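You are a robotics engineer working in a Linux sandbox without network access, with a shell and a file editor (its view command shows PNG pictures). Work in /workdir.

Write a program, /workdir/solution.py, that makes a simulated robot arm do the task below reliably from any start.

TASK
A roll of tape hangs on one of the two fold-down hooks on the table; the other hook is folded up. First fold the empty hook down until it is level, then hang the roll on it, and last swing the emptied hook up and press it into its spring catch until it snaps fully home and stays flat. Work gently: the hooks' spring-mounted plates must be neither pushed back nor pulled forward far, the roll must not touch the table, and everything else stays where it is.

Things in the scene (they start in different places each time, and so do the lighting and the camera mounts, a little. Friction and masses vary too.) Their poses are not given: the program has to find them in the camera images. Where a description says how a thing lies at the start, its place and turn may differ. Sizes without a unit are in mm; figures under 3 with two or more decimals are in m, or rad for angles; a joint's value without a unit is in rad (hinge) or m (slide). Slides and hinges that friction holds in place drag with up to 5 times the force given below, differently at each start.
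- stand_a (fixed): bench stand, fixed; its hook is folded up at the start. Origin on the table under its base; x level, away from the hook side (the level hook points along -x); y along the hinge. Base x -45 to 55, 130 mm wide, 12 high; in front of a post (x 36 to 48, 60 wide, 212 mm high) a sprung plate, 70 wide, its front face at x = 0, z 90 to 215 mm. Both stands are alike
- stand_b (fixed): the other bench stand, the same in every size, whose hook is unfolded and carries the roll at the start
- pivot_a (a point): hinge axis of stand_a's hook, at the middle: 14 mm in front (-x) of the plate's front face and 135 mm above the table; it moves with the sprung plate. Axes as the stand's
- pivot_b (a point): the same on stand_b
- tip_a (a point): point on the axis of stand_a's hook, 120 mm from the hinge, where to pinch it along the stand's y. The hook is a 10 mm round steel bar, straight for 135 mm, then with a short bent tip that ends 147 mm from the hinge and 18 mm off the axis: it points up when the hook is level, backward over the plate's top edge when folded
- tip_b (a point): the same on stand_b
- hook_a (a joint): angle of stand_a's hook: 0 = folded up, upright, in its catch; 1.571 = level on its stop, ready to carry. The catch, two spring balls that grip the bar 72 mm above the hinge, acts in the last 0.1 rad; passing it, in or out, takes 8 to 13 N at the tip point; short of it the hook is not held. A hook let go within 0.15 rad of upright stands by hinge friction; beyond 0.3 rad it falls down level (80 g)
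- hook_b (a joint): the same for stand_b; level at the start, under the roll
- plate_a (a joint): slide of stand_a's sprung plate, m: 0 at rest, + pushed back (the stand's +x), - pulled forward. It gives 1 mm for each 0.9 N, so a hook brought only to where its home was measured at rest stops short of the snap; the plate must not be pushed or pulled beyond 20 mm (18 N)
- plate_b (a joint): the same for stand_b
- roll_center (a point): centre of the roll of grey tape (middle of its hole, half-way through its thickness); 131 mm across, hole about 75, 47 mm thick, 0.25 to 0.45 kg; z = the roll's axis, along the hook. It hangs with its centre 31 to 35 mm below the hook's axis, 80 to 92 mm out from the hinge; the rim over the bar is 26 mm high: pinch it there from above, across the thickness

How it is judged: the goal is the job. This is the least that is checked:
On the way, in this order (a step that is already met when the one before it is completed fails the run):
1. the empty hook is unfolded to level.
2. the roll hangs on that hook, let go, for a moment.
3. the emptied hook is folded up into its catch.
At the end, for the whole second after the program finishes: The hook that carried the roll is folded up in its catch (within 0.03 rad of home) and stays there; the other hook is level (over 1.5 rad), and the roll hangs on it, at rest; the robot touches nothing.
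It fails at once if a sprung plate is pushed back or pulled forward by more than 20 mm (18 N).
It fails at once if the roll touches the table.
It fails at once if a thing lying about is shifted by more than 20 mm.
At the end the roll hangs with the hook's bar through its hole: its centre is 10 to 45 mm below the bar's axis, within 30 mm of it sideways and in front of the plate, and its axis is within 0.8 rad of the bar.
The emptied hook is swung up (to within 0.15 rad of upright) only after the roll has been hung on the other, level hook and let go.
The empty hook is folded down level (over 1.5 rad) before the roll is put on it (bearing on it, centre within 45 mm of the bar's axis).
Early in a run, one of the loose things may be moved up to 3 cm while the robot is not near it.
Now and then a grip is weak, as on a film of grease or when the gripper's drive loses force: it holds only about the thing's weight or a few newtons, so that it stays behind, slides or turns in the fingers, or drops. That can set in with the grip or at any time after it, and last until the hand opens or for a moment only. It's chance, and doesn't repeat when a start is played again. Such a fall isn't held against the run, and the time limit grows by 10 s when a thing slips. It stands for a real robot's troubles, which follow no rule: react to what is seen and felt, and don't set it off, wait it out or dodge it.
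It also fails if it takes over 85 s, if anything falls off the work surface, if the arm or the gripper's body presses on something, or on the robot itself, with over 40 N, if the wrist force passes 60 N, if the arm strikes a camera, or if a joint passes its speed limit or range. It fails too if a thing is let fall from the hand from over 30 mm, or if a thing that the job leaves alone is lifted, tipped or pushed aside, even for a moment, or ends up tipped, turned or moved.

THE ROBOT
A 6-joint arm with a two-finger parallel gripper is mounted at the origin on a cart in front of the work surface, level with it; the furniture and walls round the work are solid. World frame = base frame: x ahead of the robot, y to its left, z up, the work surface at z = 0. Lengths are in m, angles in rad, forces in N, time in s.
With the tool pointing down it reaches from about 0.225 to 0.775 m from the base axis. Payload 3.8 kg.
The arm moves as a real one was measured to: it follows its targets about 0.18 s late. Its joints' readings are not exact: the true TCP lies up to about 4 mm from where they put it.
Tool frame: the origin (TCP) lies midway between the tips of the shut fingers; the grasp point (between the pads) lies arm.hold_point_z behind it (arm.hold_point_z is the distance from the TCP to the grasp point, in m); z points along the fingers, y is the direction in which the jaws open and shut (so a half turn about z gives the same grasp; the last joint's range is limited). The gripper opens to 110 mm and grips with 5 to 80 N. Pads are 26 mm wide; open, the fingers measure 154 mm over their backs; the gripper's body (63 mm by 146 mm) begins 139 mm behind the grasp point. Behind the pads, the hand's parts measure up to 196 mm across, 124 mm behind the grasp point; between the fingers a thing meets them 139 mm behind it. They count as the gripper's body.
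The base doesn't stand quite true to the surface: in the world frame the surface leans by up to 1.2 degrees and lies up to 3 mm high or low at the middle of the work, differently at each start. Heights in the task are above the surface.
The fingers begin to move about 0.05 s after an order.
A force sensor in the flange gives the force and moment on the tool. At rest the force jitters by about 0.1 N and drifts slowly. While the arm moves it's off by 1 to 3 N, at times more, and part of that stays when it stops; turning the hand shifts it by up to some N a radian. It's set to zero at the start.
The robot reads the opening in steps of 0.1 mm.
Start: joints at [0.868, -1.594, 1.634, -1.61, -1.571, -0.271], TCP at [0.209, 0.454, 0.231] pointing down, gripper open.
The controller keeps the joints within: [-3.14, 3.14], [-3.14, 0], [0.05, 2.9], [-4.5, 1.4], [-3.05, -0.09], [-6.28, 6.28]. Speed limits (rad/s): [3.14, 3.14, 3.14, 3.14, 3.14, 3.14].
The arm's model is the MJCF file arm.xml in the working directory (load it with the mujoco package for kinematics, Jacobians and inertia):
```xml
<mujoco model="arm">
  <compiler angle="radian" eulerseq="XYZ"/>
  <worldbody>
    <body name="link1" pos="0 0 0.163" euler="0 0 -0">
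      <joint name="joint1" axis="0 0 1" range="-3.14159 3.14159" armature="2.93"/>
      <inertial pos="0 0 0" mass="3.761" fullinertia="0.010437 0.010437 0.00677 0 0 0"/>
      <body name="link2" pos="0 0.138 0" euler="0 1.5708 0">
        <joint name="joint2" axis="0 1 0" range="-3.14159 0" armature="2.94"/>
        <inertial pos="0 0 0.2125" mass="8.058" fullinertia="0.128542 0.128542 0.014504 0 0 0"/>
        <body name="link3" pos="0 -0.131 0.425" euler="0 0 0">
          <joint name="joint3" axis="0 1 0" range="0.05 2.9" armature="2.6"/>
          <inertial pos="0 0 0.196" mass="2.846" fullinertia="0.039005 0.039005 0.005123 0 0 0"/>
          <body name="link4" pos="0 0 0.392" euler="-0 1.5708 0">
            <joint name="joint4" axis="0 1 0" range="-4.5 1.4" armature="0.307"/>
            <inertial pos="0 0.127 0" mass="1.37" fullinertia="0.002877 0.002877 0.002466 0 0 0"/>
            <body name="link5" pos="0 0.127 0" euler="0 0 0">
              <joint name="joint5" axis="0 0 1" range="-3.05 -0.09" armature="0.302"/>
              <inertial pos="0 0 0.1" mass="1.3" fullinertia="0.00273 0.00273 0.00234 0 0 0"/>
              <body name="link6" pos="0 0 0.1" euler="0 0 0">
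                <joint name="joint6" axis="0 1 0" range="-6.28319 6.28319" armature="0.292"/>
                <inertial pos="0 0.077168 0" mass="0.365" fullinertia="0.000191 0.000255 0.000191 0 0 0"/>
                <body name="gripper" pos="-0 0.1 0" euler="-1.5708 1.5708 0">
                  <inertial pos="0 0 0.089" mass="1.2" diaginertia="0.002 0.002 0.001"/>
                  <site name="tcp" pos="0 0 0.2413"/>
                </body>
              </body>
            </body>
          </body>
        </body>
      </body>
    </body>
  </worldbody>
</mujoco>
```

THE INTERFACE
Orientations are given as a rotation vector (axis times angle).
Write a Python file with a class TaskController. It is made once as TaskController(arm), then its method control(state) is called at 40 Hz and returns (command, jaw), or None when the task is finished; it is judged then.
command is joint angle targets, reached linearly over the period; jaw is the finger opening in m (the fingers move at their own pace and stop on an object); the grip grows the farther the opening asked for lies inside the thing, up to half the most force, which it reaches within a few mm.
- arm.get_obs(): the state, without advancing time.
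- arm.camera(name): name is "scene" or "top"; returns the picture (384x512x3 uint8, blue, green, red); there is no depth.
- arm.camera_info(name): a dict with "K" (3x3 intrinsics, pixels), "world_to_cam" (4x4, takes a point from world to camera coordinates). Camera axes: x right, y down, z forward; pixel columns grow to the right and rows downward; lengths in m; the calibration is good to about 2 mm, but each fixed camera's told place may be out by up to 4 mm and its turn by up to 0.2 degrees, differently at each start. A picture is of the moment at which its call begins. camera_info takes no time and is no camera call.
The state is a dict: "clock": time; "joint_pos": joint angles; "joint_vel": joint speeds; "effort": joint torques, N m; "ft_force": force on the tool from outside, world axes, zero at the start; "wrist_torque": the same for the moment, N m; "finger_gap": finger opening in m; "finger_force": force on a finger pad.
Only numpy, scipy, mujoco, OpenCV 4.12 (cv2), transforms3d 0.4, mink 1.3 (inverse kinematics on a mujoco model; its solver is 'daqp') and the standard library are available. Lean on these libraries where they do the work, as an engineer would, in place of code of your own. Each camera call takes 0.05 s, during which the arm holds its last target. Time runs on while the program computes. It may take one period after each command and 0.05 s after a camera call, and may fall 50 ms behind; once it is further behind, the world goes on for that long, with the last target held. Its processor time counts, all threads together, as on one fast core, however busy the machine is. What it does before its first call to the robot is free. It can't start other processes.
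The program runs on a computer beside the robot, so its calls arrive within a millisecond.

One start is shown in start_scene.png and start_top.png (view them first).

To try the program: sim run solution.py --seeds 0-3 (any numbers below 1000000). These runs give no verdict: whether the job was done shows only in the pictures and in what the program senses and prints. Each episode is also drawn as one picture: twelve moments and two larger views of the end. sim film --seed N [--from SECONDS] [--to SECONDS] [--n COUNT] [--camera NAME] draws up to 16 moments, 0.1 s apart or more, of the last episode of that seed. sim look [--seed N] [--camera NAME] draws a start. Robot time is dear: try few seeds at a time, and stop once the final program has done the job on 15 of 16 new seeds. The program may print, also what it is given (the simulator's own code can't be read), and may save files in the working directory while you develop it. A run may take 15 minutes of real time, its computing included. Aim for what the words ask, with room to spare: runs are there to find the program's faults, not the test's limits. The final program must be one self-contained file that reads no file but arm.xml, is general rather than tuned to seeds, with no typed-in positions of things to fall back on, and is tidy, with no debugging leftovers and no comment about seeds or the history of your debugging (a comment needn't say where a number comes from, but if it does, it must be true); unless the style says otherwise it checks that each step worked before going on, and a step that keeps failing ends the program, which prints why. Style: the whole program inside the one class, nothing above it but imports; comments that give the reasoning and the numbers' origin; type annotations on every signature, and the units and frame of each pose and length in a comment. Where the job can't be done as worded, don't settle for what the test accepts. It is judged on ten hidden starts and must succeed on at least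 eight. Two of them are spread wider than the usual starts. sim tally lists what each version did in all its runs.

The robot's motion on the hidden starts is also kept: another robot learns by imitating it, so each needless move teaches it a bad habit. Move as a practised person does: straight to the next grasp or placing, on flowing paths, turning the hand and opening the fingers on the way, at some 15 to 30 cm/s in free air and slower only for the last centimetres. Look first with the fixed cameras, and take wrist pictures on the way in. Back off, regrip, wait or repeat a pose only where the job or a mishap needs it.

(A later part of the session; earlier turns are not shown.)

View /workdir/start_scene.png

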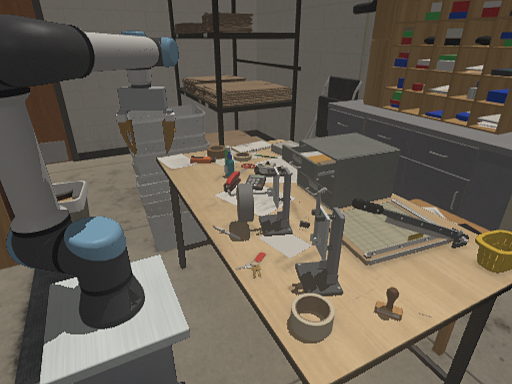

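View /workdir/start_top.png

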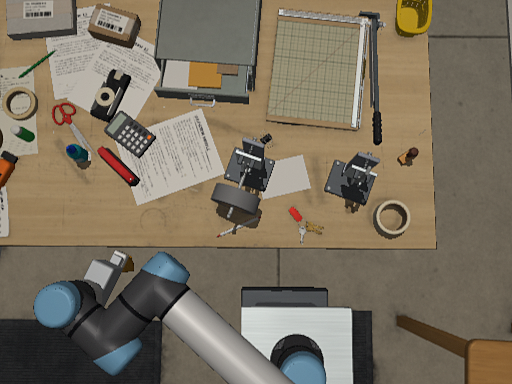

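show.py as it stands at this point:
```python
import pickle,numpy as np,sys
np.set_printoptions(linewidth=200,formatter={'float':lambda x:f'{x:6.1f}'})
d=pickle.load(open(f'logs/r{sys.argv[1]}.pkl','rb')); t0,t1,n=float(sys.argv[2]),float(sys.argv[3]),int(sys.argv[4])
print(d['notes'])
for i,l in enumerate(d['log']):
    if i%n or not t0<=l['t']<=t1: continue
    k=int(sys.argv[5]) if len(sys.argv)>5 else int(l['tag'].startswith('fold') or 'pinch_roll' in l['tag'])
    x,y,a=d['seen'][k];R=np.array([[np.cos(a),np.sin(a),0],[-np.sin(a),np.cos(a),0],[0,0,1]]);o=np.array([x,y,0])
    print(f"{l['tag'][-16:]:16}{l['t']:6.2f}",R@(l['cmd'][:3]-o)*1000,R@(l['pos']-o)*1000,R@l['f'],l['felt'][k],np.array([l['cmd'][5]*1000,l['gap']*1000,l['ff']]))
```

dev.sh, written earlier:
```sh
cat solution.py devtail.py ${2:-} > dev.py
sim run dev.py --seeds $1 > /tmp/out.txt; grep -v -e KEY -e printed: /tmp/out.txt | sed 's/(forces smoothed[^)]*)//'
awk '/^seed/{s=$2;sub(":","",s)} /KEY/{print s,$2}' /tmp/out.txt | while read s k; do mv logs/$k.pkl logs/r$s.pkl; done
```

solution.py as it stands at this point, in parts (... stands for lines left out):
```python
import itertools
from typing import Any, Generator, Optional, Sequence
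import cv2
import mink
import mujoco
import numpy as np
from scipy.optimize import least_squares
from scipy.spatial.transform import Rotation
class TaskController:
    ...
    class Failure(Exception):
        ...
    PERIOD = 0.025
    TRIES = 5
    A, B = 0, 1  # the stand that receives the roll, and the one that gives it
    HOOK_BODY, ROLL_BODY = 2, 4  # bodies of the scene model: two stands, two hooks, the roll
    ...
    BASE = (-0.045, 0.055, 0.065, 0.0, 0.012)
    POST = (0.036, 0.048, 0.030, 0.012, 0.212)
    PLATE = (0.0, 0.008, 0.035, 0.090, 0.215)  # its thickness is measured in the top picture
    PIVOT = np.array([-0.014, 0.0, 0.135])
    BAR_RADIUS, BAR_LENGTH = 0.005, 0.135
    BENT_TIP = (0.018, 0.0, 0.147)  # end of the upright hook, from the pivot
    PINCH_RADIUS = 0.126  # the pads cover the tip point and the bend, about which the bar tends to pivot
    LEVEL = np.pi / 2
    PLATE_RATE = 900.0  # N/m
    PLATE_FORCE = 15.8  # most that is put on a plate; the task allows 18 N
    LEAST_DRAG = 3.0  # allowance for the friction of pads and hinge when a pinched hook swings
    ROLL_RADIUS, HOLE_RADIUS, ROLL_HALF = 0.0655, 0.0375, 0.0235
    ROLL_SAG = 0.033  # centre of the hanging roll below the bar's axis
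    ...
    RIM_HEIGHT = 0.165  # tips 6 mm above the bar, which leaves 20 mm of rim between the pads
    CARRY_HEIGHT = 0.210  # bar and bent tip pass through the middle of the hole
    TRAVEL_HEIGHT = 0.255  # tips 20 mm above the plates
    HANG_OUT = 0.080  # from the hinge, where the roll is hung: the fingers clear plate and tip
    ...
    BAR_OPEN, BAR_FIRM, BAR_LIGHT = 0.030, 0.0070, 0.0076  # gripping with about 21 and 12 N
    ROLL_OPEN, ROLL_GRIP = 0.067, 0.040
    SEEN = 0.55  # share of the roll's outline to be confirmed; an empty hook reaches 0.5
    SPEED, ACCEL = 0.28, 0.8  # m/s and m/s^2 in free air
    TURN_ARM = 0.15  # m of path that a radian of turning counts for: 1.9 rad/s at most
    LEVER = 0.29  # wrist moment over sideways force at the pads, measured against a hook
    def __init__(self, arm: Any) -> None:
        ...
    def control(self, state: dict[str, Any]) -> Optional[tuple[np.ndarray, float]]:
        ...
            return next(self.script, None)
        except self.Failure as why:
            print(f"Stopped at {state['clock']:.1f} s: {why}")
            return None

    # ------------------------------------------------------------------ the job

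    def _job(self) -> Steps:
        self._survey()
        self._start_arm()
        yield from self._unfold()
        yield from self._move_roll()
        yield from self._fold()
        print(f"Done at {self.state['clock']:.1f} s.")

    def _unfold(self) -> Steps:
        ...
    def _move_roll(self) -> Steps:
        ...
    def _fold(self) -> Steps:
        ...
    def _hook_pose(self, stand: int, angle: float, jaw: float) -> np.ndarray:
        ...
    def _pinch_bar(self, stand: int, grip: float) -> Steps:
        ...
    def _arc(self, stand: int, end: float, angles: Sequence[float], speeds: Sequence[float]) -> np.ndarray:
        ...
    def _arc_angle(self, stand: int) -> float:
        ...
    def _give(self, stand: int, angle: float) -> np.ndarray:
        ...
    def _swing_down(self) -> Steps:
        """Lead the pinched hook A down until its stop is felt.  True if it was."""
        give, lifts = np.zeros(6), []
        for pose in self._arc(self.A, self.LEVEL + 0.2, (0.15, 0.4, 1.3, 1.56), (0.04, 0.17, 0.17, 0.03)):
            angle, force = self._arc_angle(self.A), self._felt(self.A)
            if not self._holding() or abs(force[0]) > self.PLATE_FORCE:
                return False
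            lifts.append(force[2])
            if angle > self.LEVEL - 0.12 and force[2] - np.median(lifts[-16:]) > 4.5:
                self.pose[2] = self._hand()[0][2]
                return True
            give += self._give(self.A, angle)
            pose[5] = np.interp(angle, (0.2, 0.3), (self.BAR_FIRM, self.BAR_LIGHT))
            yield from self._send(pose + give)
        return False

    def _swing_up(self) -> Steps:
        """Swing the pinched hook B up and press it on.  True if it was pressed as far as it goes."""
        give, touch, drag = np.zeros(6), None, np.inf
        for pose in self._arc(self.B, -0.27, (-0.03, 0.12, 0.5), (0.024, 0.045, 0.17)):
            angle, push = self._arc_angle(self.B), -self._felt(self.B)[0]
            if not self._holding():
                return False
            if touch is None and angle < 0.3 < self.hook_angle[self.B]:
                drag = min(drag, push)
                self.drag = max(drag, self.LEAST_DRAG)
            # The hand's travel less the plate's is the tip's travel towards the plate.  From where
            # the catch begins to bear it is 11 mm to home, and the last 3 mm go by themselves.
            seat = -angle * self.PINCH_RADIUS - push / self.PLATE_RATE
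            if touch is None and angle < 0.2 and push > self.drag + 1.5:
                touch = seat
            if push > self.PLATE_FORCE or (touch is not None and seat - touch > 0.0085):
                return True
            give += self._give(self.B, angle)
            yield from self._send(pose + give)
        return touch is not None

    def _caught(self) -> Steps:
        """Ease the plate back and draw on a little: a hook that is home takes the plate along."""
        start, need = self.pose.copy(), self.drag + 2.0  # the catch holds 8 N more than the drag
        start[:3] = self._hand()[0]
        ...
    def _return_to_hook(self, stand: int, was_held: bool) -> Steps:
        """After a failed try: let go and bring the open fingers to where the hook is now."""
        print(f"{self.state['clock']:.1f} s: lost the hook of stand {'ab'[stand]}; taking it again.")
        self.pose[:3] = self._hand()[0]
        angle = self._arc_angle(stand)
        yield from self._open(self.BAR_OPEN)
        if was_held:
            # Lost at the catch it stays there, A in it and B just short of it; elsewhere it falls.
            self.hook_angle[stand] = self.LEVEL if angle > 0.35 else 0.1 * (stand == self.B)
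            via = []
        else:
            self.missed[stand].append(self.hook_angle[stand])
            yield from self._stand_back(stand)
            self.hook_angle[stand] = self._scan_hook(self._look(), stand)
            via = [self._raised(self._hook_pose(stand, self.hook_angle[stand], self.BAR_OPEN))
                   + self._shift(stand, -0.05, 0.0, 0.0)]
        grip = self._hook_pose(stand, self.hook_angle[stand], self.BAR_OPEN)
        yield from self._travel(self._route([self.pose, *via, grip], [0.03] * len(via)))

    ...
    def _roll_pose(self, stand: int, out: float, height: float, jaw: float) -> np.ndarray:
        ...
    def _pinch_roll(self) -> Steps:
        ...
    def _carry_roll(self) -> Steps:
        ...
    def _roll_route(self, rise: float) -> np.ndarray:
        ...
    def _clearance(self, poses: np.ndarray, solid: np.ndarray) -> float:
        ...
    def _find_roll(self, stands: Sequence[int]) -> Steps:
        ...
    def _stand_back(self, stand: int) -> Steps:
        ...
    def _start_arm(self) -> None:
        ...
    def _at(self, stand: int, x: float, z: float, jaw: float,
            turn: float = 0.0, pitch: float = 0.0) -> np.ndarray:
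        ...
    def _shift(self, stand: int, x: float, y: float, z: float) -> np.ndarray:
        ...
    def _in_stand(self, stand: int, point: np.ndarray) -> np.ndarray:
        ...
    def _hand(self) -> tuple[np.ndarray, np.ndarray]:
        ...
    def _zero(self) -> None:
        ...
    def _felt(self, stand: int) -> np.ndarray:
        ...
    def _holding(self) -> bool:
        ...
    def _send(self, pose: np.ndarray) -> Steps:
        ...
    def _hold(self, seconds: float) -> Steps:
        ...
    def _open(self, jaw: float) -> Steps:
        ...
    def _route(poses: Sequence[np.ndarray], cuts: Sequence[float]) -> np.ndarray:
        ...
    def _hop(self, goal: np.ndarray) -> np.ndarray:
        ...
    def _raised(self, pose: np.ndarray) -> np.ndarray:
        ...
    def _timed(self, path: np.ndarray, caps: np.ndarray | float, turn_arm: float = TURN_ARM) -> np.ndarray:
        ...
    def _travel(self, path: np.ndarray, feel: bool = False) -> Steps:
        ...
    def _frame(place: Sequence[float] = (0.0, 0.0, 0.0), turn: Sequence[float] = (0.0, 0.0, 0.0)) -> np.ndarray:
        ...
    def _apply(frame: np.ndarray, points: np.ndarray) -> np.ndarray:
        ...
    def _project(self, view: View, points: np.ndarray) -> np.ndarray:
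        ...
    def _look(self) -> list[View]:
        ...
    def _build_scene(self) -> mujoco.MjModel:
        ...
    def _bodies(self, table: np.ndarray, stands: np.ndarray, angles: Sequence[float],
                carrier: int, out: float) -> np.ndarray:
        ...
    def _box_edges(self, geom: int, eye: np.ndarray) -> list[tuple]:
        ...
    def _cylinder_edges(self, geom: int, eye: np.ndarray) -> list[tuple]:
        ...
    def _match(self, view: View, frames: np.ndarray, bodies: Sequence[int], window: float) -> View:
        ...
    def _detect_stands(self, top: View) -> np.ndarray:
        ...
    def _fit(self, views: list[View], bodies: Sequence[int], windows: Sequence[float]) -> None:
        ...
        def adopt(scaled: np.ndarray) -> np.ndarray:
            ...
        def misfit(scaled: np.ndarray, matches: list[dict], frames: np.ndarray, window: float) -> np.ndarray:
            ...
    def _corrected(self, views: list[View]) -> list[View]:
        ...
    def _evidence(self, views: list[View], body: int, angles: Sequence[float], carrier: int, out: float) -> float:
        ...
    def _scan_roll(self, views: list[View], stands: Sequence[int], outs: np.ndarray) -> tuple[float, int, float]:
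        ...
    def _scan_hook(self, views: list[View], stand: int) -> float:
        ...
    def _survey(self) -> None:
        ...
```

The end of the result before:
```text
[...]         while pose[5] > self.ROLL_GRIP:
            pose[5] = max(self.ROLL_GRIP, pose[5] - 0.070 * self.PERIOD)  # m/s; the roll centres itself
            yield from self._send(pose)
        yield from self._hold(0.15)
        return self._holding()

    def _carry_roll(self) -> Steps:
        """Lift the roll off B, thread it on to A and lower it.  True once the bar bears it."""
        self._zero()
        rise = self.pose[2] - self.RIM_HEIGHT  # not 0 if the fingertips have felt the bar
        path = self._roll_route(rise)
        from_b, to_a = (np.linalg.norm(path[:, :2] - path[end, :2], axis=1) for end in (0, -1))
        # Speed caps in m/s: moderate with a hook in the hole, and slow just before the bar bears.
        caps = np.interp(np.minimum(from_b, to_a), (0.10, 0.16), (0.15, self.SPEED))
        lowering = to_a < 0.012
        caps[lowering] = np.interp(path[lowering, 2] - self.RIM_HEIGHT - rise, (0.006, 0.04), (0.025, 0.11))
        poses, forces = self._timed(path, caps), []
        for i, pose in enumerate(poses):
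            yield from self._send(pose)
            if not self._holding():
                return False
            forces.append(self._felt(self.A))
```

```bash
cd /workdir; python - <<'E'
s=open('solution.py').read()
def rep(a,b):
    global s
    assert s.count(a)==1,(s.count(a),a)
    s=s.replace(a,b)
rep("    PLATE_FORCE = 15.8  # a push or pull on a plate ends here at the latest; the task allows 18 N\n",
"    # The task allows 18 N on a plate; the faster pull needs the more room to stop in.\n    MOST_PUSH, MOST_PULL = 15.3, 13.5\n")
rep("abs(force[0]) > self.PLATE_FORCE","abs(force[0]) > self.MOST_PULL")
rep('''        for pose in self._arc(self.B, -0.27, (-0.03, 0.12, 0.5), (0.024, 0.045, 0.17)):
''','''        poses, i = self._arc(self.B, -0.27, (-0.03, 0.12, 0.5), (0.024, 0.045, 0.17)), 0
        for _ in range(len(poses)):
''')
rep("push > self.PLATE_FORCE or","push > self.MOST_PUSH or")
rep('''            give += self._give(self.B, angle)
            yield from self._send(pose + give)
''','''            give += self._give(self.B, angle)
            yield from self._send(poses[i] + give)
            # The arm is late, so the order waits whenever reaching it would overload the plate.
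            # Some 1.5 N of the 2 N allowed for are taken up by the arm's own give.
            lead = self._in_stand(self.B, self.pose[:3])[0] - self._in_stand(self.B, self._hand()[0])[0]
            if touch is None or push + lead * self.PLATE_RATE < self.MOST_PUSH + 2.0:
                i += 1
''')
rep("        for _ in range(len(poses)):\n","        for _ in range(len(poses)):\n")
rep("0.1 * (stand == self.B)","0.07 * (stand == self.B)")
rep("lifts, carrying = [], self._holding()",'lifts, carrying = [], self.state["finger_force"] > 0.1')
rep("    def _job(self) -> Steps:\n",'    def _job(self) -> Steps:\n        """The three steps in the order asked for; each goes on only once it has worked."""\n')
open('solution.py','w').write(s)
E
sed "s/    RULES=.*/    RULES=[('swing_down',2,0.0094),('carry_roll',28,0.0463),('caught',6,0.0096)]/" inj1.py > inj1b.py
sed "s/    RULES=.*/    RULES=[('swing_down',45,0.0125),('carry_roll',3,0.0475),('swing_up',28,0.0125)]/" inj1.py > inj2.py
bash dev.sh 18 inj1b.py; bash dev.sh 19 inj2.py; bash dev.sh 196;  python summ.py 18 19 196; python endcheck.py 18 19 196
```

```text
seed 18: ran (37.13 s, 0.82 s of it while the program computed)
  peaks : {'wrist_N': 14.38, 'joint_speed': 0.45}
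    inject swing_down 4.8
    5.5 s: lost the hook of stand a; taking it again.
    13.6 s: the roll is not in hand; looking for it.
    inject carry_roll 16.5
    16.8 s: the roll is not in hand; looking for it.
    inject caught 30.7
    31.5 s: lost the hook of stand b; taking it again.
    Done at 35.4 s.
seed 18 drawn, picture: /workdir/pics/film_55_18.png
1 run
seed 19: ran (33.91 s, 0.63 s of it while the program computed)
  peaks : {'wrist_N': 10.77, 'joint_speed': 0.46}
    inject swing_down 5.4
    5.6 s: lost the hook of stand a; taking it again.
    inject carry_roll 11.4
    11.6 s: the roll is not in hand; looking for it.
    inject swing_up 26.1
    26.3 s: lost the hook of stand b; taking it again.
    Done at 32.2 s.
seed 19 drawn, picture: /workdir/pics/film_56_19.png
1 run
seed 196: ran (28.54 s, 0.62 s of it while the program computed)
  peaks : {'wrist_N': 13.58, 'joint_speed': 0.53}
    Done at 26.8 s.
seed 196 drawn, picture: /workdir/pics/film_57_196.png
1 run
18: T=35.4 off[] pull 6.8 at -9.4 lat 2.2 stopz 133.6 | pickz 165.0 hor 4.7 putz 166.1 | drag 1.6 ff 10 push 15.4 umax 9.9 home -8.6 tug 4.8 []
19: T=32.2 off[] pull 5.9 at -8.6 lat 1.0 stopz 134.6 | pickz 165.1 hor 2.2 putz 166.0 | drag 3.2 ff 10 push 10.9 umax 14.9 home 6.5 tug 4.4 []
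196: T=26.8 off[] pull 6.5 at -9.5 lat 1.9 stopz 131.7 | pickz 165.0 hor 3.6 putz 166.4 | drag 1.9 ff 11 push 12.1 umax 13.4 home 4.1 tug 4.6 []
18 roll ev 0.87 out 79 sideways mm [0.89 0.93 0.92 0.87] hookB 0.01 (0.35)
19 roll ev 0.77 out 82 sideways mm [1.63 1.68 1.69 1.54] hookB -0.03 (0.34)
196 roll ev 0.87 out 79 sideways mm [0.8  0.78 0.84 0.86] hookB 0.00 (0.65)
```

```bash
cd /workdir; python show.py 18 11.8 14.6 1 1 | cut -c1-170; sim film --seed 18 --from 12.6 --to 14.2 --n 8 --camera scene
```

```text
[]
inch_roll/travel 11.82 [-103.8   -3.2  217.8] [ -99.9  -23.9  244.3] [  -0.2    1.2    0.5] [  -0.2    0.4    0.4] [  66.8   65.9    0.0]
inch_roll/travel 11.84 [-103.9   -2.4  213.1] [-100.5  -20.5  241.7] [  -1.4   -0.1    0.5] [  -0.3    0.4    0.4] [  66.9   66.2    0.0]
inch_roll/travel 11.87 [-104.0   -1.9  208.7] [-101.1  -17.3  238.7] [  -0.8    0.5    1.2] [  -0.3    0.4    1.1] [  67.0   66.4    0.0]
inch_roll/travel 11.89 [-104.1   -1.6  204.6] [-101.5  -14.5  235.5] [  -0.9    0.4    0.8] [  -0.3    0.4    0.7] [  67.0   66.6    0.0]
inch_roll/travel 11.92 [-104.1   -1.5  200.8] [-102.0  -12.1  231.8] [  -0.6    1.2   -1.1] [  -0.3    0.4   -1.2] [  67.0   66.7    0.0]
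inch_roll/travel 11.94 [-104.1   -1.5  197.2] [-102.4   -9.9  228.1] [  -0.8   -0.1   -0.5] [  -0.3    0.5   -0.6] [  67.0   66.9    0.0]
inch_roll/travel 11.97 [-104.1   -1.5  193.9] [-102.7   -8.1  224.1] [  -0.8    0.3    0.9] [  -0.3    0.5    0.8] [  67.0   66.9    0.0]
inch_roll/travel 11.99 [-104.1   -1.5  190.9] [-103.0   -6.6  220.1] [   0.6    0.6    0.7] [  -0.3    0.5    0.5] [  67.0   67.0    0.0]
inch_roll/travel 12.02 [-104.1   -1.5  188.0] [-103.2   -5.4  216.1] [   0.3   -0.0    0.6] [  -0.2    0.4    0.5] [  67.0   67.0    0.0]
inch_roll/travel 12.04 [-104.1   -1.5  185.4] [-103.4   -4.5  212.1] [   0.5    0.1    0.7] [  -0.2    0.3    0.6] [  67.0   67.0    0.0]
inch_roll/travel 12.07 [-104.1   -1.5  183.0] [-103.5   -3.8  208.4] [   0.5   -0.5    0.3] [  -0.2    0.3    0.1] [  67.0   67.0    0.0]
inch_roll/travel 12.09 [-104.1   -1.5  180.7] [-103.6   -3.2  204.7] [   0.2   -0.0   -0.2] [  -0.2    0.2   -0.4] [  67.0   67.0    0.0]
inch_roll/travel 12.12 [-104.1   -1.5  178.6] [-103.7   -2.8  201.1] [  -0.2    0.0   -0.5] [  -0.2    0.2   -0.6] [  67.0   67.0    0.0]
inch_roll/travel 12.14 [-104.1   -1.5  176.7] [-103.8   -2.5  197.8] [   0.2   -0.6   -0.4] [  -0.2    0.2   -0.6] [  67.0   67.0    0.0]
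inch_roll/travel 12.17 [-104.1   -1.5  174.9] [-103.9   -2.2  194.6] [   0.3   -0.6   -0.8] [  -0.2    0.1   -1.0] [  67.0   67.0    0.0]
inch_roll/travel 12.19 [-104.1   -1.5  173.2] [-103.9   -2.0  191.6] [   0.6   -0.5   -0.1] [  -0.2    0.1   -0.3] [  67.0   67.0    0.0]
inch_roll/travel 12.22 [-104.1   -1.5  171.6] [-104.0   -1.9  188.8] [   0.1   -0.8   -0.5] [  -0.2    0.1   -0.7] [  67.0   67.0    0.0]
inch_roll/travel 12.24 [-104.1   -1.5  170.2] [-104.0   -1.8  186.2] [   0.3   -1.6   -0.3] [  -0.2    0.1   -0.4] [  67.0   67.0    0.0]
inch_roll/travel 12.27 [-104.1   -1.5  168.9] [-104.0   -1.7  183.8] [  -0.6   -1.3    0.2] [  -0.1    0.1    0.0] [  67.0   67.0    0.0]
inch_roll/travel 12.29 [-104.1   -1.5  167.6] [-104.0   -1.7  181.5] [  -0.3   -1.4   -0.4] [  -0.2    0.1   -0.5] [  67.0   67.0    0.0]
inch_roll/travel 12.32 [-104.1   -1.5  166.5] [-104.0   -1.6  179.4] [  -0.5   -1.3   -0.3] [  -0.2    0.1   -0.4] [  67.0   67.0    0.0]
inch_roll/travel 12.34 [-104.1   -1.5  165.8] [-104.0   -1.6  177.4] [  -0.5   -1.0   -0.3] [  -0.2    0.1   -0.4] [  67.0   67.0    0.0]
inch_roll/travel 12.37 [-104.1   -1.5  165.2] [-104.1   -1.6  175.6] [  -0.2   -1.3   -0.8] [  -0.1    0.1   -0.9] [  67.0   67.0    0.0]
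inch_roll/travel 12.39 [-104.1   -1.5  165.0] [-104.1   -1.6  173.9] [  -0.5   -0.5   -0.3] [  -0.1    0.1   -0.4] [  67.0   67.0    0.0]
inch_roll/travel 12.42 [-104.1   -1.5  165.0] [-104.1   -1.6  172.3] [  -0.4   -0.6    0.0] [  -0.2    0.1   -0.1] [  67.0   67.0    0.0]
inch_roll/travel 12.44 [-104.1   -1.5  165.0] [-104.1   -1.6  170.9] [  -0.4   -0.8    0.2] [  -0.2    0.1    0.0] [  67.0   67.0    0.0]
inch_roll/travel 12.47 [-104.1   -1.5  165.0] [-104.1   -1.6  169.6] [  -0.6   -0.5   -0.2] [  -0.2    0.1   -0.3] [  67.0   67.0    0.0]
inch_roll/travel 12.49 [-104.1   -1.5  165.0] [-104.1   -1.6  168.6] [  -0.3   -0.6   -0.0] [  -0.2    0.1   -0.1] [  67.0   67.0    0.0]
_roll/pinch_roll 12.52 [-104.1   -1.5  165.0] [-104.1   -1.5  167.8] [  -0.2   -1.1   -0.4] [  -0.2    0.1   -0.6] [  65.2   67.0    0.0]
_roll/pinch_roll 12.54 [-104.1   -1.5  165.0] [-104.1   -1.6  167.2] [  -0.2   -1.1   -0.7] [  -0.2    0.0   -0.8] [  63.5   67.0    0.0]
_roll/pinch_roll 12.57 [-104.1   -1.5  165.0] [-104.1   -1.6  166.6] [   0.5   -0.7   -0.1] [  -0.2   -0.0   -0.3] [  61.8   67.0    0.0]
_roll/pinch_roll 12.59 [-104.1   -1.5  165.0] [-104.1   -1.6  166.2] [   0.4   -0.7   -0.3] [  -0.2    0.1   -0.5] [  60.0   66.3    0.0]
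_roll/pinch_roll 12.62 [-104.1   -1.5  165.0] [-104.1   -1.6  165.9] [   0.0   -0.6   -0.5] [  -0.2    0.0   -0.6] [  58.2   65.2    0.0]
_roll/pinch_roll 12.64 [-104.1   -1.5  165.0] [-104.1   -1.5  165.7] [  -0.2   -0.6   -0.2] [  -0.2   -0.0   -0.3] [  56.5   63.7    0.0]
_roll/pinch_roll 12.67 [-104.1   -1.5  165.0] [-104.1   -1.5  165.5] [  -0.2   -0.5   -0.1] [  -0.2   -0.0   -0.3] [  54.7   62.2    0.0]
_roll/pinch_roll 12.69 [-104.1   -1.5  165.0] [-104.1   -1.5  165.4] [  -0.6   -0.3   -0.1] [  -0.2    0.0   -0.3] [  53.0   60.6    0.0]
_roll/pinch_roll 12.72 [-104.1   -1.5  165.0] [-104.1   -1.5  165.3] [   0.4   -0.9   -0.0] [  -0.2    0.1   -0.2] [  51.2   58.9    0.0]
_roll/pinch_roll 12.74 [-104.1   -1.5  165.0] [-104.1   -1.5  165.2] [  -0.4   -0.8   -0.3] [  -0.1    0.0   -0.4] [  49.5   57.3    0.0]
_roll/pinch_roll 12.77 [-104.1   -1.5  165.0] [-104.1   -1.5  165.2] [  -0.1   -1.1   -0.3] [  -0.1    0.0   -0.4] [  47.7   55.5    0.0]
_roll/pinch_roll 12.79 [-104.1   -1.5  165.0] [-104.1   -1.5  165.1] [  -2.0   -0.8    0.6] [  -2.5    0.0    0.4] [  46.0   53.7    1.1]
_roll/pinch_roll 12.82 [-104.1   -1.5  165.0] [-104.2   -1.5  165.1] [  -1.5   -0.5    0.9] [  -1.6    0.2    0.7] [  44.2   52.1    0.6]
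_roll/pinch_roll 12.84 [-104.1   -1.5  165.0] [-104.3   -1.5  165.1] [  -1.4   -0.4    0.6] [  -1.9    0.2    0.4] [  42.5   50.3    0.8]
_roll/pinch_roll 12.87 [-104.1   -1.5  165.0] [-104.3   -1.5  165.0] [  -2.0   -0.6    1.4] [  -3.1    0.2    1.2] [  40.7   48.5    1.3]
_roll/pinch_roll 12.89 [-104.1   -1.5  165.0] [-104.4   -1.4  165.0] [  -3.0   -0.3    1.2] [  -3.4    0.6    1.1] [  40.0   46.9    1.6]
/pinch_roll/hold 12.92 [-104.1   -1.5  165.0] [-104.4   -1.4  165.0] [  -2.1   -0.7    1.2] [  -3.1    0.2    1.0] [  40.0   45.2   25.1]
/pinch_roll/hold 12.94 [-104.1   -1.5  165.0] [-104.4   -1.4  165.0] [  -2.5   -0.5    1.5] [  -3.3    0.4    1.4] [  40.0   44.8   40.0]
/pinch_roll/hold 12.97 [-104.1   -1.5  165.0] [-104.4   -1.4  165.0] [  -2.4   -0.7    1.6] [  -3.5    0.3    1.4] [  40.0   44.8   40.0]
/pinch_roll/hold 12.99 [-104.1   -1.5  165.0] [-104.4   -1.4  165.0] [  -2.5   -1.0    1.5] [  -3.5    0.2    1.3] [  40.0   44.8   40.0]
/pinch_roll/hold 13.02 [-104.1   -1.5  165.0] [-104.4   -1.4  165.0] [  -2.5   -0.7    1.0] [  -3.4    0.2    0.8] [  40.0   44.8   40.0]
/pinch_roll/hold 13.04 [-104.1   -1.5  165.0] [-104.4   -1.4  165.0] [  -2.3   -0.9    1.4] [  -3.5    0.2    1.3] [  40.0   44.8   40.0]
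_roll/carry_roll 13.07 [-104.1   -1.5  165.4] [-104.4   -1.4  165.0] [  -2.3   -0.9    1.4] [   0.0    0.0    0.0] [  40.0   44.8   40.0]
_roll/carry_roll 13.09 [-104.1   -1.5  166.0] [-104.4   -1.4  165.0] [  -2.3   -0.5    1.2] [   0.0    0.2   -0.1] [  40.0   44.5   36.1]
_roll/carry_roll 13.12 [-104.1   -1.5  167.3] [-104.4   -1.4  165.0] [  -2.2   -0.9    1.3] [   0.1    0.1   -0.0] [  40.0   44.8   31.0]
_roll/carry_roll 13.14 [-104.1   -1.5  169.0] [-104.4   -1.4  165.0] [  -2.5   -0.9    1.0] [   0.2    0.2   -0.3] [  40.0   44.8   29.4]
_roll/carry_roll 13.17 [-104.1   -1.5  171.3] [-104.5   -1.4  165.1] [  -2.0   -0.8   -0.2] [   0.3    0.4   -1.6] [  40.0   44.8   28.9]
_roll/carry_roll 13.19 [-104.1   -1.5  174.0] [-104.5   -1.5  165.2] [  -1.3   -0.3   -1.8] [   1.0    0.7   -3.2] [  40.0   44.8   28.7]
_roll/carry_roll 13.22 [-104.1   -1.5  177.3] [-104.5   -1.5  165.5] [  -0.9   -0.5   -2.9] [   1.7    0.3   -4.2] [  40.0   44.8   28.6]
_roll/carry_roll 13.24 [-104.1   -1.5  180.9] [-104.5   -1.6  166.1] [  -0.8   -1.1   -3.1] [   1.7   -0.0   -4.5] [  40.0   44.8   28.6]
_roll/carry_roll 13.27 [-104.1   -1.5  184.7] [-104.5   -1.6  167.0] [  -1.0   -0.5   -3.0] [   1.7   -0.1   -4.4] [  40.0   44.8   28.6]
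_roll/carry_roll 13.29 [-104.1   -1.5  188.4] [-104.5   -1.7  168.2] [  -0.9   -0.9   -3.5] [   1.7   -0.1   -4.8] [  40.0   44.7   28.6]
_roll/carry_roll 13.32 [-104.3   -1.5  192.2] [-104.5   -1.7  169.9] [  -0.6   -0.3   -3.6] [   1.8   -0.2   -4.9] [  40.0   44.7   28.6]
_roll/carry_roll 13.34 [-104.9   -1.5  195.8] [-104.5   -1.7  171.9] [  -0.9   -0.8   -3.5] [   1.7   -0.1   -4.9] [  40.0   44.5   28.6]
_roll/carry_roll 13.37 [-106.0   -1.5  199.0] [-104.5   -1.7  174.3] [  -1.2   -0.4   -3.8] [   1.8   -0.1   -5.2] [  40.0   44.4   28.6]
_roll/carry_roll 13.39 [-107.3   -1.5  201.6] [-104.5   -1.6  177.1] [  -1.0   -0.7   -3.4] [   1.9   -0.1   -4.8] [  40.0   44.1   28.6]
_roll/carry_roll 13.42 [-109.0   -1.5  203.9] [-104.5   -1.6  180.0] [  -0.8   -0.4   -3.5] [   2.1   -0.1   -4.8] [  40.0   43.7   28.6]
_roll/carry_roll 13.44 [-111.1   -1.5  205.8] [-104.6   -1.6  183.1] [  -0.2    0.1   -3.8] [   2.5   -0.1   -5.2] [  40.0   42.9   28.6]
_roll/carry_roll 13.47 [-113.5   -1.5  207.4] [-104.9   -1.5  186.3] [  -0.5    0.1   -1.8] [   2.8    0.0   -3.1] [  40.0   42.1   23.8]
arry_roll/travel 13.49 [-104.1   -1.5  187.5] [-105.3   -1.5  189.4] [   0.2   -0.7    0.6] [   1.8   -0.3   -0.8] [  40.0   41.4    6.1]
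arry_roll/travel 13.52 [-104.1   -1.5  186.5] [-106.0   -1.4  192.5] [   1.4   -0.8    0.4] [   3.7   -0.2   -0.9] [  40.0   40.8    0.0]
arry_roll/travel 13.54 [-104.1   -1.5  185.5] [-106.8   -1.4  195.2] [  -0.4   -1.7    1.7] [   2.6   -0.6    0.4] [  40.0   40.4    0.0]
e_roll/open/hold 13.57 [-107.1   -1.2  196.8] [-107.1   -1.2  196.8] [  -1.6   -0.2    4.7] [   2.1   -0.0    3.4] [  67.0   40.3    0.0]
e_roll/open/hold 13.59 [-107.1   -1.2  196.8] [-106.8   -1.0  196.8] [  -0.4   -0.5    2.9] [   2.9   -0.1    1.6] [  67.0   40.1    0.0]
e_roll/open/hold 13.62 [-107.1   -1.2  196.8] [-106.5   -1.1  195.7] [   0.5   -0.5    0.8] [   3.5   -0.0   -0.5] [  67.0   40.1    0.0]
e_roll/open/hold 13.64 [-107.1   -1.2  196.8] [-106.5   -1.3  194.5] [   0.4   -0.9   -1.8] [   3.6   -0.3   -3.2] [  67.0   43.2    0.0]
e_roll/open/hold 13.67 [-107.1   -1.2  196.8] [-106.6   -1.5  193.9] [   0.0   -1.5   -1.3] [   3.3   -0.3   -2.7] [  67.0   49.2    0.0]
e_roll/open/hold 13.69 [-107.1   -1.2  196.8] [-106.7   -1.4  194.0] [   0.0   -0.7   -0.5] [   3.3   -0.2   -1.8] [  67.0   56.2    0.0]
move_roll/travel 13.72 [-107.1   -1.2  197.5] [-106.8   -1.4  194.4] [  -0.3   -0.8    0.0] [   3.3   -0.2   -1.3] [  67.0   60.7    0.0]
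move_roll/travel 13.74 [-107.1   -1.2  198.2] [-106.8   -1.3  194.9] [  -0.3   -1.1   -0.1] [   3.2   -0.2   -1.4] [  67.0   63.3    0.0]
move_roll/travel 13.77 [-107.1   -1.2  199.1] [-106.8   -1.3  195.3] [   0.0   -0.8    0.5] [   3.2   -0.2   -0.9] [  67.0   64.8    0.0]
move_roll/travel 13.79 [-107.1   -1.2  200.8] [-106.9   -1.2  195.7] [  -0.1   -0.8   -0.4] [   3.2   -0.2   -1.7] [  67.0   65.6    0.0]
move_roll/travel 13.82 [-107.1   -1.2  203.1] [-106.9   -1.2  196.1] [   0.0   -0.8   -0.7] [   3.3   -0.2   -2.0] [  67.0   66.2    0.0]
move_roll/travel 13.84 [-107.1   -1.2  205.8] [-107.0   -1.2  196.5] [  -0.5   -1.0   -0.7] [   3.2   -0.2   -2.0] [  67.0   66.6    0.0]
move_roll/travel 13.87 [-107.1   -1.2  209.1] [-107.0   -1.2  197.1] [   0.1   -0.9   -0.9] [   3.2   -0.2   -2.3] [  67.0   66.7    0.0]
move_roll/travel 13.89 [-107.1   -1.2  212.8] [-107.1   -1.2  197.8] [  -0.2   -0.6   -0.9] [   3.2   -0.2   -2.2] [  67.0   66.9    0.0]
move_roll/travel 13.92 [-107.1   -1.2  216.8] [-107.1   -1.3  198.9] [   0.5   -0.2   -1.3] [   3.3   -0.2   -2.6] [  67.0   66.9    0.0]
move_roll/travel 13.94 [-107.1   -1.2  220.5] [-107.1   -1.3  200.2] [  -0.1   -0.6   -1.4] [   3.2   -0.2   -2.8] [  67.0   67.0    0.0]
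move_roll/travel 13.97 [-107.1   -1.2  224.0] [-107.2   -1.3  201.9] [  -0.2   -1.0   -1.7] [   3.2   -0.2   -3.0] [  67.0   67.0    0.0]
move_roll/travel 13.99 [-107.1   -1.2  227.2] [-107.2   -1.3  204.0] [  -0.0   -0.7   -1.5] [   3.2   -0.2   -2.9] [  67.0   67.0    0.0]
move_roll/travel 14.02 [-107.1   -1.2  230.1] [-107.2   -1.2  206.5] [   0.5   -1.2   -1.1] [   3.2   -0.2   -2.4] [  67.0   67.0    0.0]
move_roll/travel 14.04 [-107.1   -1.2  232.9] [-107.1   -1.2  209.3] [  -0.3   -0.7   -0.8] [   3.2   -0.2   -2.1] [  67.0   67.0    0.0]
move_roll/travel 14.07 [-107.1   -1.2  235.5] [-107.1   -1.2  212.2] [   0.0   -1.5    0.1] [   3.3   -0.2   -1.3] [  67.0   67.0    0.0]
move_roll/travel 14.09 [-107.1   -1.2  237.8] [-107.0   -1.1  215.2] [   0.4   -2.3   -0.1] [   3.2   -0.2   -1.4] [  67.0   67.0    0.0]
move_roll/travel 14.12 [-107.1   -1.2  240.0] [-107.0   -1.1  218.3] [   0.5   -1.5    0.3] [   3.2   -0.2   -1.0] [  67.0   67.0    0.0]
move_roll/travel 14.14 [-107.1   -1.2  242.1] [-107.0   -1.1  221.4] [  -0.4   -1.1    0.1] [   3.2   -0.2   -1.3] [  67.0   67.0    0.0]
move_roll/travel 14.17 [-107.1   -1.2  244.0] [-106.9   -1.1  224.3] [   0.0   -1.9   -0.1] [   3.2   -0.2   -1.4] [  67.0   67.0    0.0]
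move_roll/travel 14.19 [-107.1   -1.2  245.7] [-106.9   -1.1  227.2] [   0.1   -1.7   -0.4] [   3.2   -0.2   -1.8] [  67.0   67.0    0.0]
move_roll/travel 14.22 [-107.1   -1.2  247.4] [-106.9   -1.0  229.9] [   0.1   -1.3    0.2] [   3.2   -0.2   -1.1] [  67.0   67.0    0.0]
move_roll/travel 14.24 [-107.1   -1.2  248.9] [-106.9   -1.0  232.5] [   0.1   -1.2   -0.4] [   3.2   -0.2   -1.8] [  67.0   67.0    0.0]
move_roll/travel 14.27 [-107.1   -1.2  250.3] [-106.9   -1.0  234.9] [   0.1   -1.2   -0.3] [   3.2   -0.2   -1.6] [  67.0   67.0    0.0]
move_roll/travel 14.29 [-107.1   -1.2  251.6] [-106.9   -1.1  237.2] [  -0.4   -1.1   -0.3] [   3.2   -0.2   -1.6] [  67.0   67.0    0.0]
move_roll/travel 14.32 [-107.1   -1.2  252.8] [-106.9   -1.1  239.4] [  -0.1   -1.5    0.3] [   3.2   -0.2   -1.0] [  67.0   67.0    0.0]
move_roll/travel 14.34 [-107.1   -1.2  253.5] [-106.9   -1.1  241.4] [   0.1   -1.0    0.0] [   3.2   -0.2   -1.3] [  67.0   67.0    0.0]
move_roll/travel 14.37 [-107.1   -1.2  254.1] [-106.9   -1.1  243.3] [  -0.3   -1.2    0.1] [   3.2   -0.2   -1.3] [  67.0   67.0    0.0]
move_roll/travel 14.39 [-107.1   -1.2  254.7] [-107.0   -1.1  245.1] [  -0.2   -1.0   -0.1] [   3.2   -0.2   -1.5] [  67.0   67.0    0.0]
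move_roll/travel 14.42 [-107.1   -1.2  255.0] [-107.0   -1.1  246.7] [  -0.3   -0.6    0.0] [   3.2   -0.2   -1.3] [  67.0   67.0    0.0]
move_roll/travel 14.44 [-107.1   -1.2  255.0] [-107.0   -1.1  248.2] [  -0.2   -0.9    0.4] [   3.2   -0.2   -0.9] [  67.0   67.0    0.0]
move_roll/travel 14.47 [-107.1   -1.2  255.0] [-107.0   -1.1  249.5] [   0.0   -1.2   -0.1] [   3.2   -0.2   -1.4] [  67.0   67.0    0.0]
move_roll/travel 14.49 [-107.1   -1.2  255.0] [-107.0   -1.1  250.6] [   0.2   -1.1    0.1] [   3.2   -0.2   -1.2] [  67.0   67.0    0.0]
move_roll/travel 14.52 [-107.1   -1.2  255.0] [-107.0   -1.1  251.6] [   0.3   -1.0    0.2] [   3.1   -0.2   -1.1] [  67.0   67.0    0.0]
inch_roll/travel 14.54 [-106.8   -1.2  255.0] [-107.0   -1.1  252.4] [   0.6   -1.1    0.1] [   3.2   -0.2   -1.3] [  67.0   67.0    0.0]
picture: /workdir/pics/part_1_18.png
```

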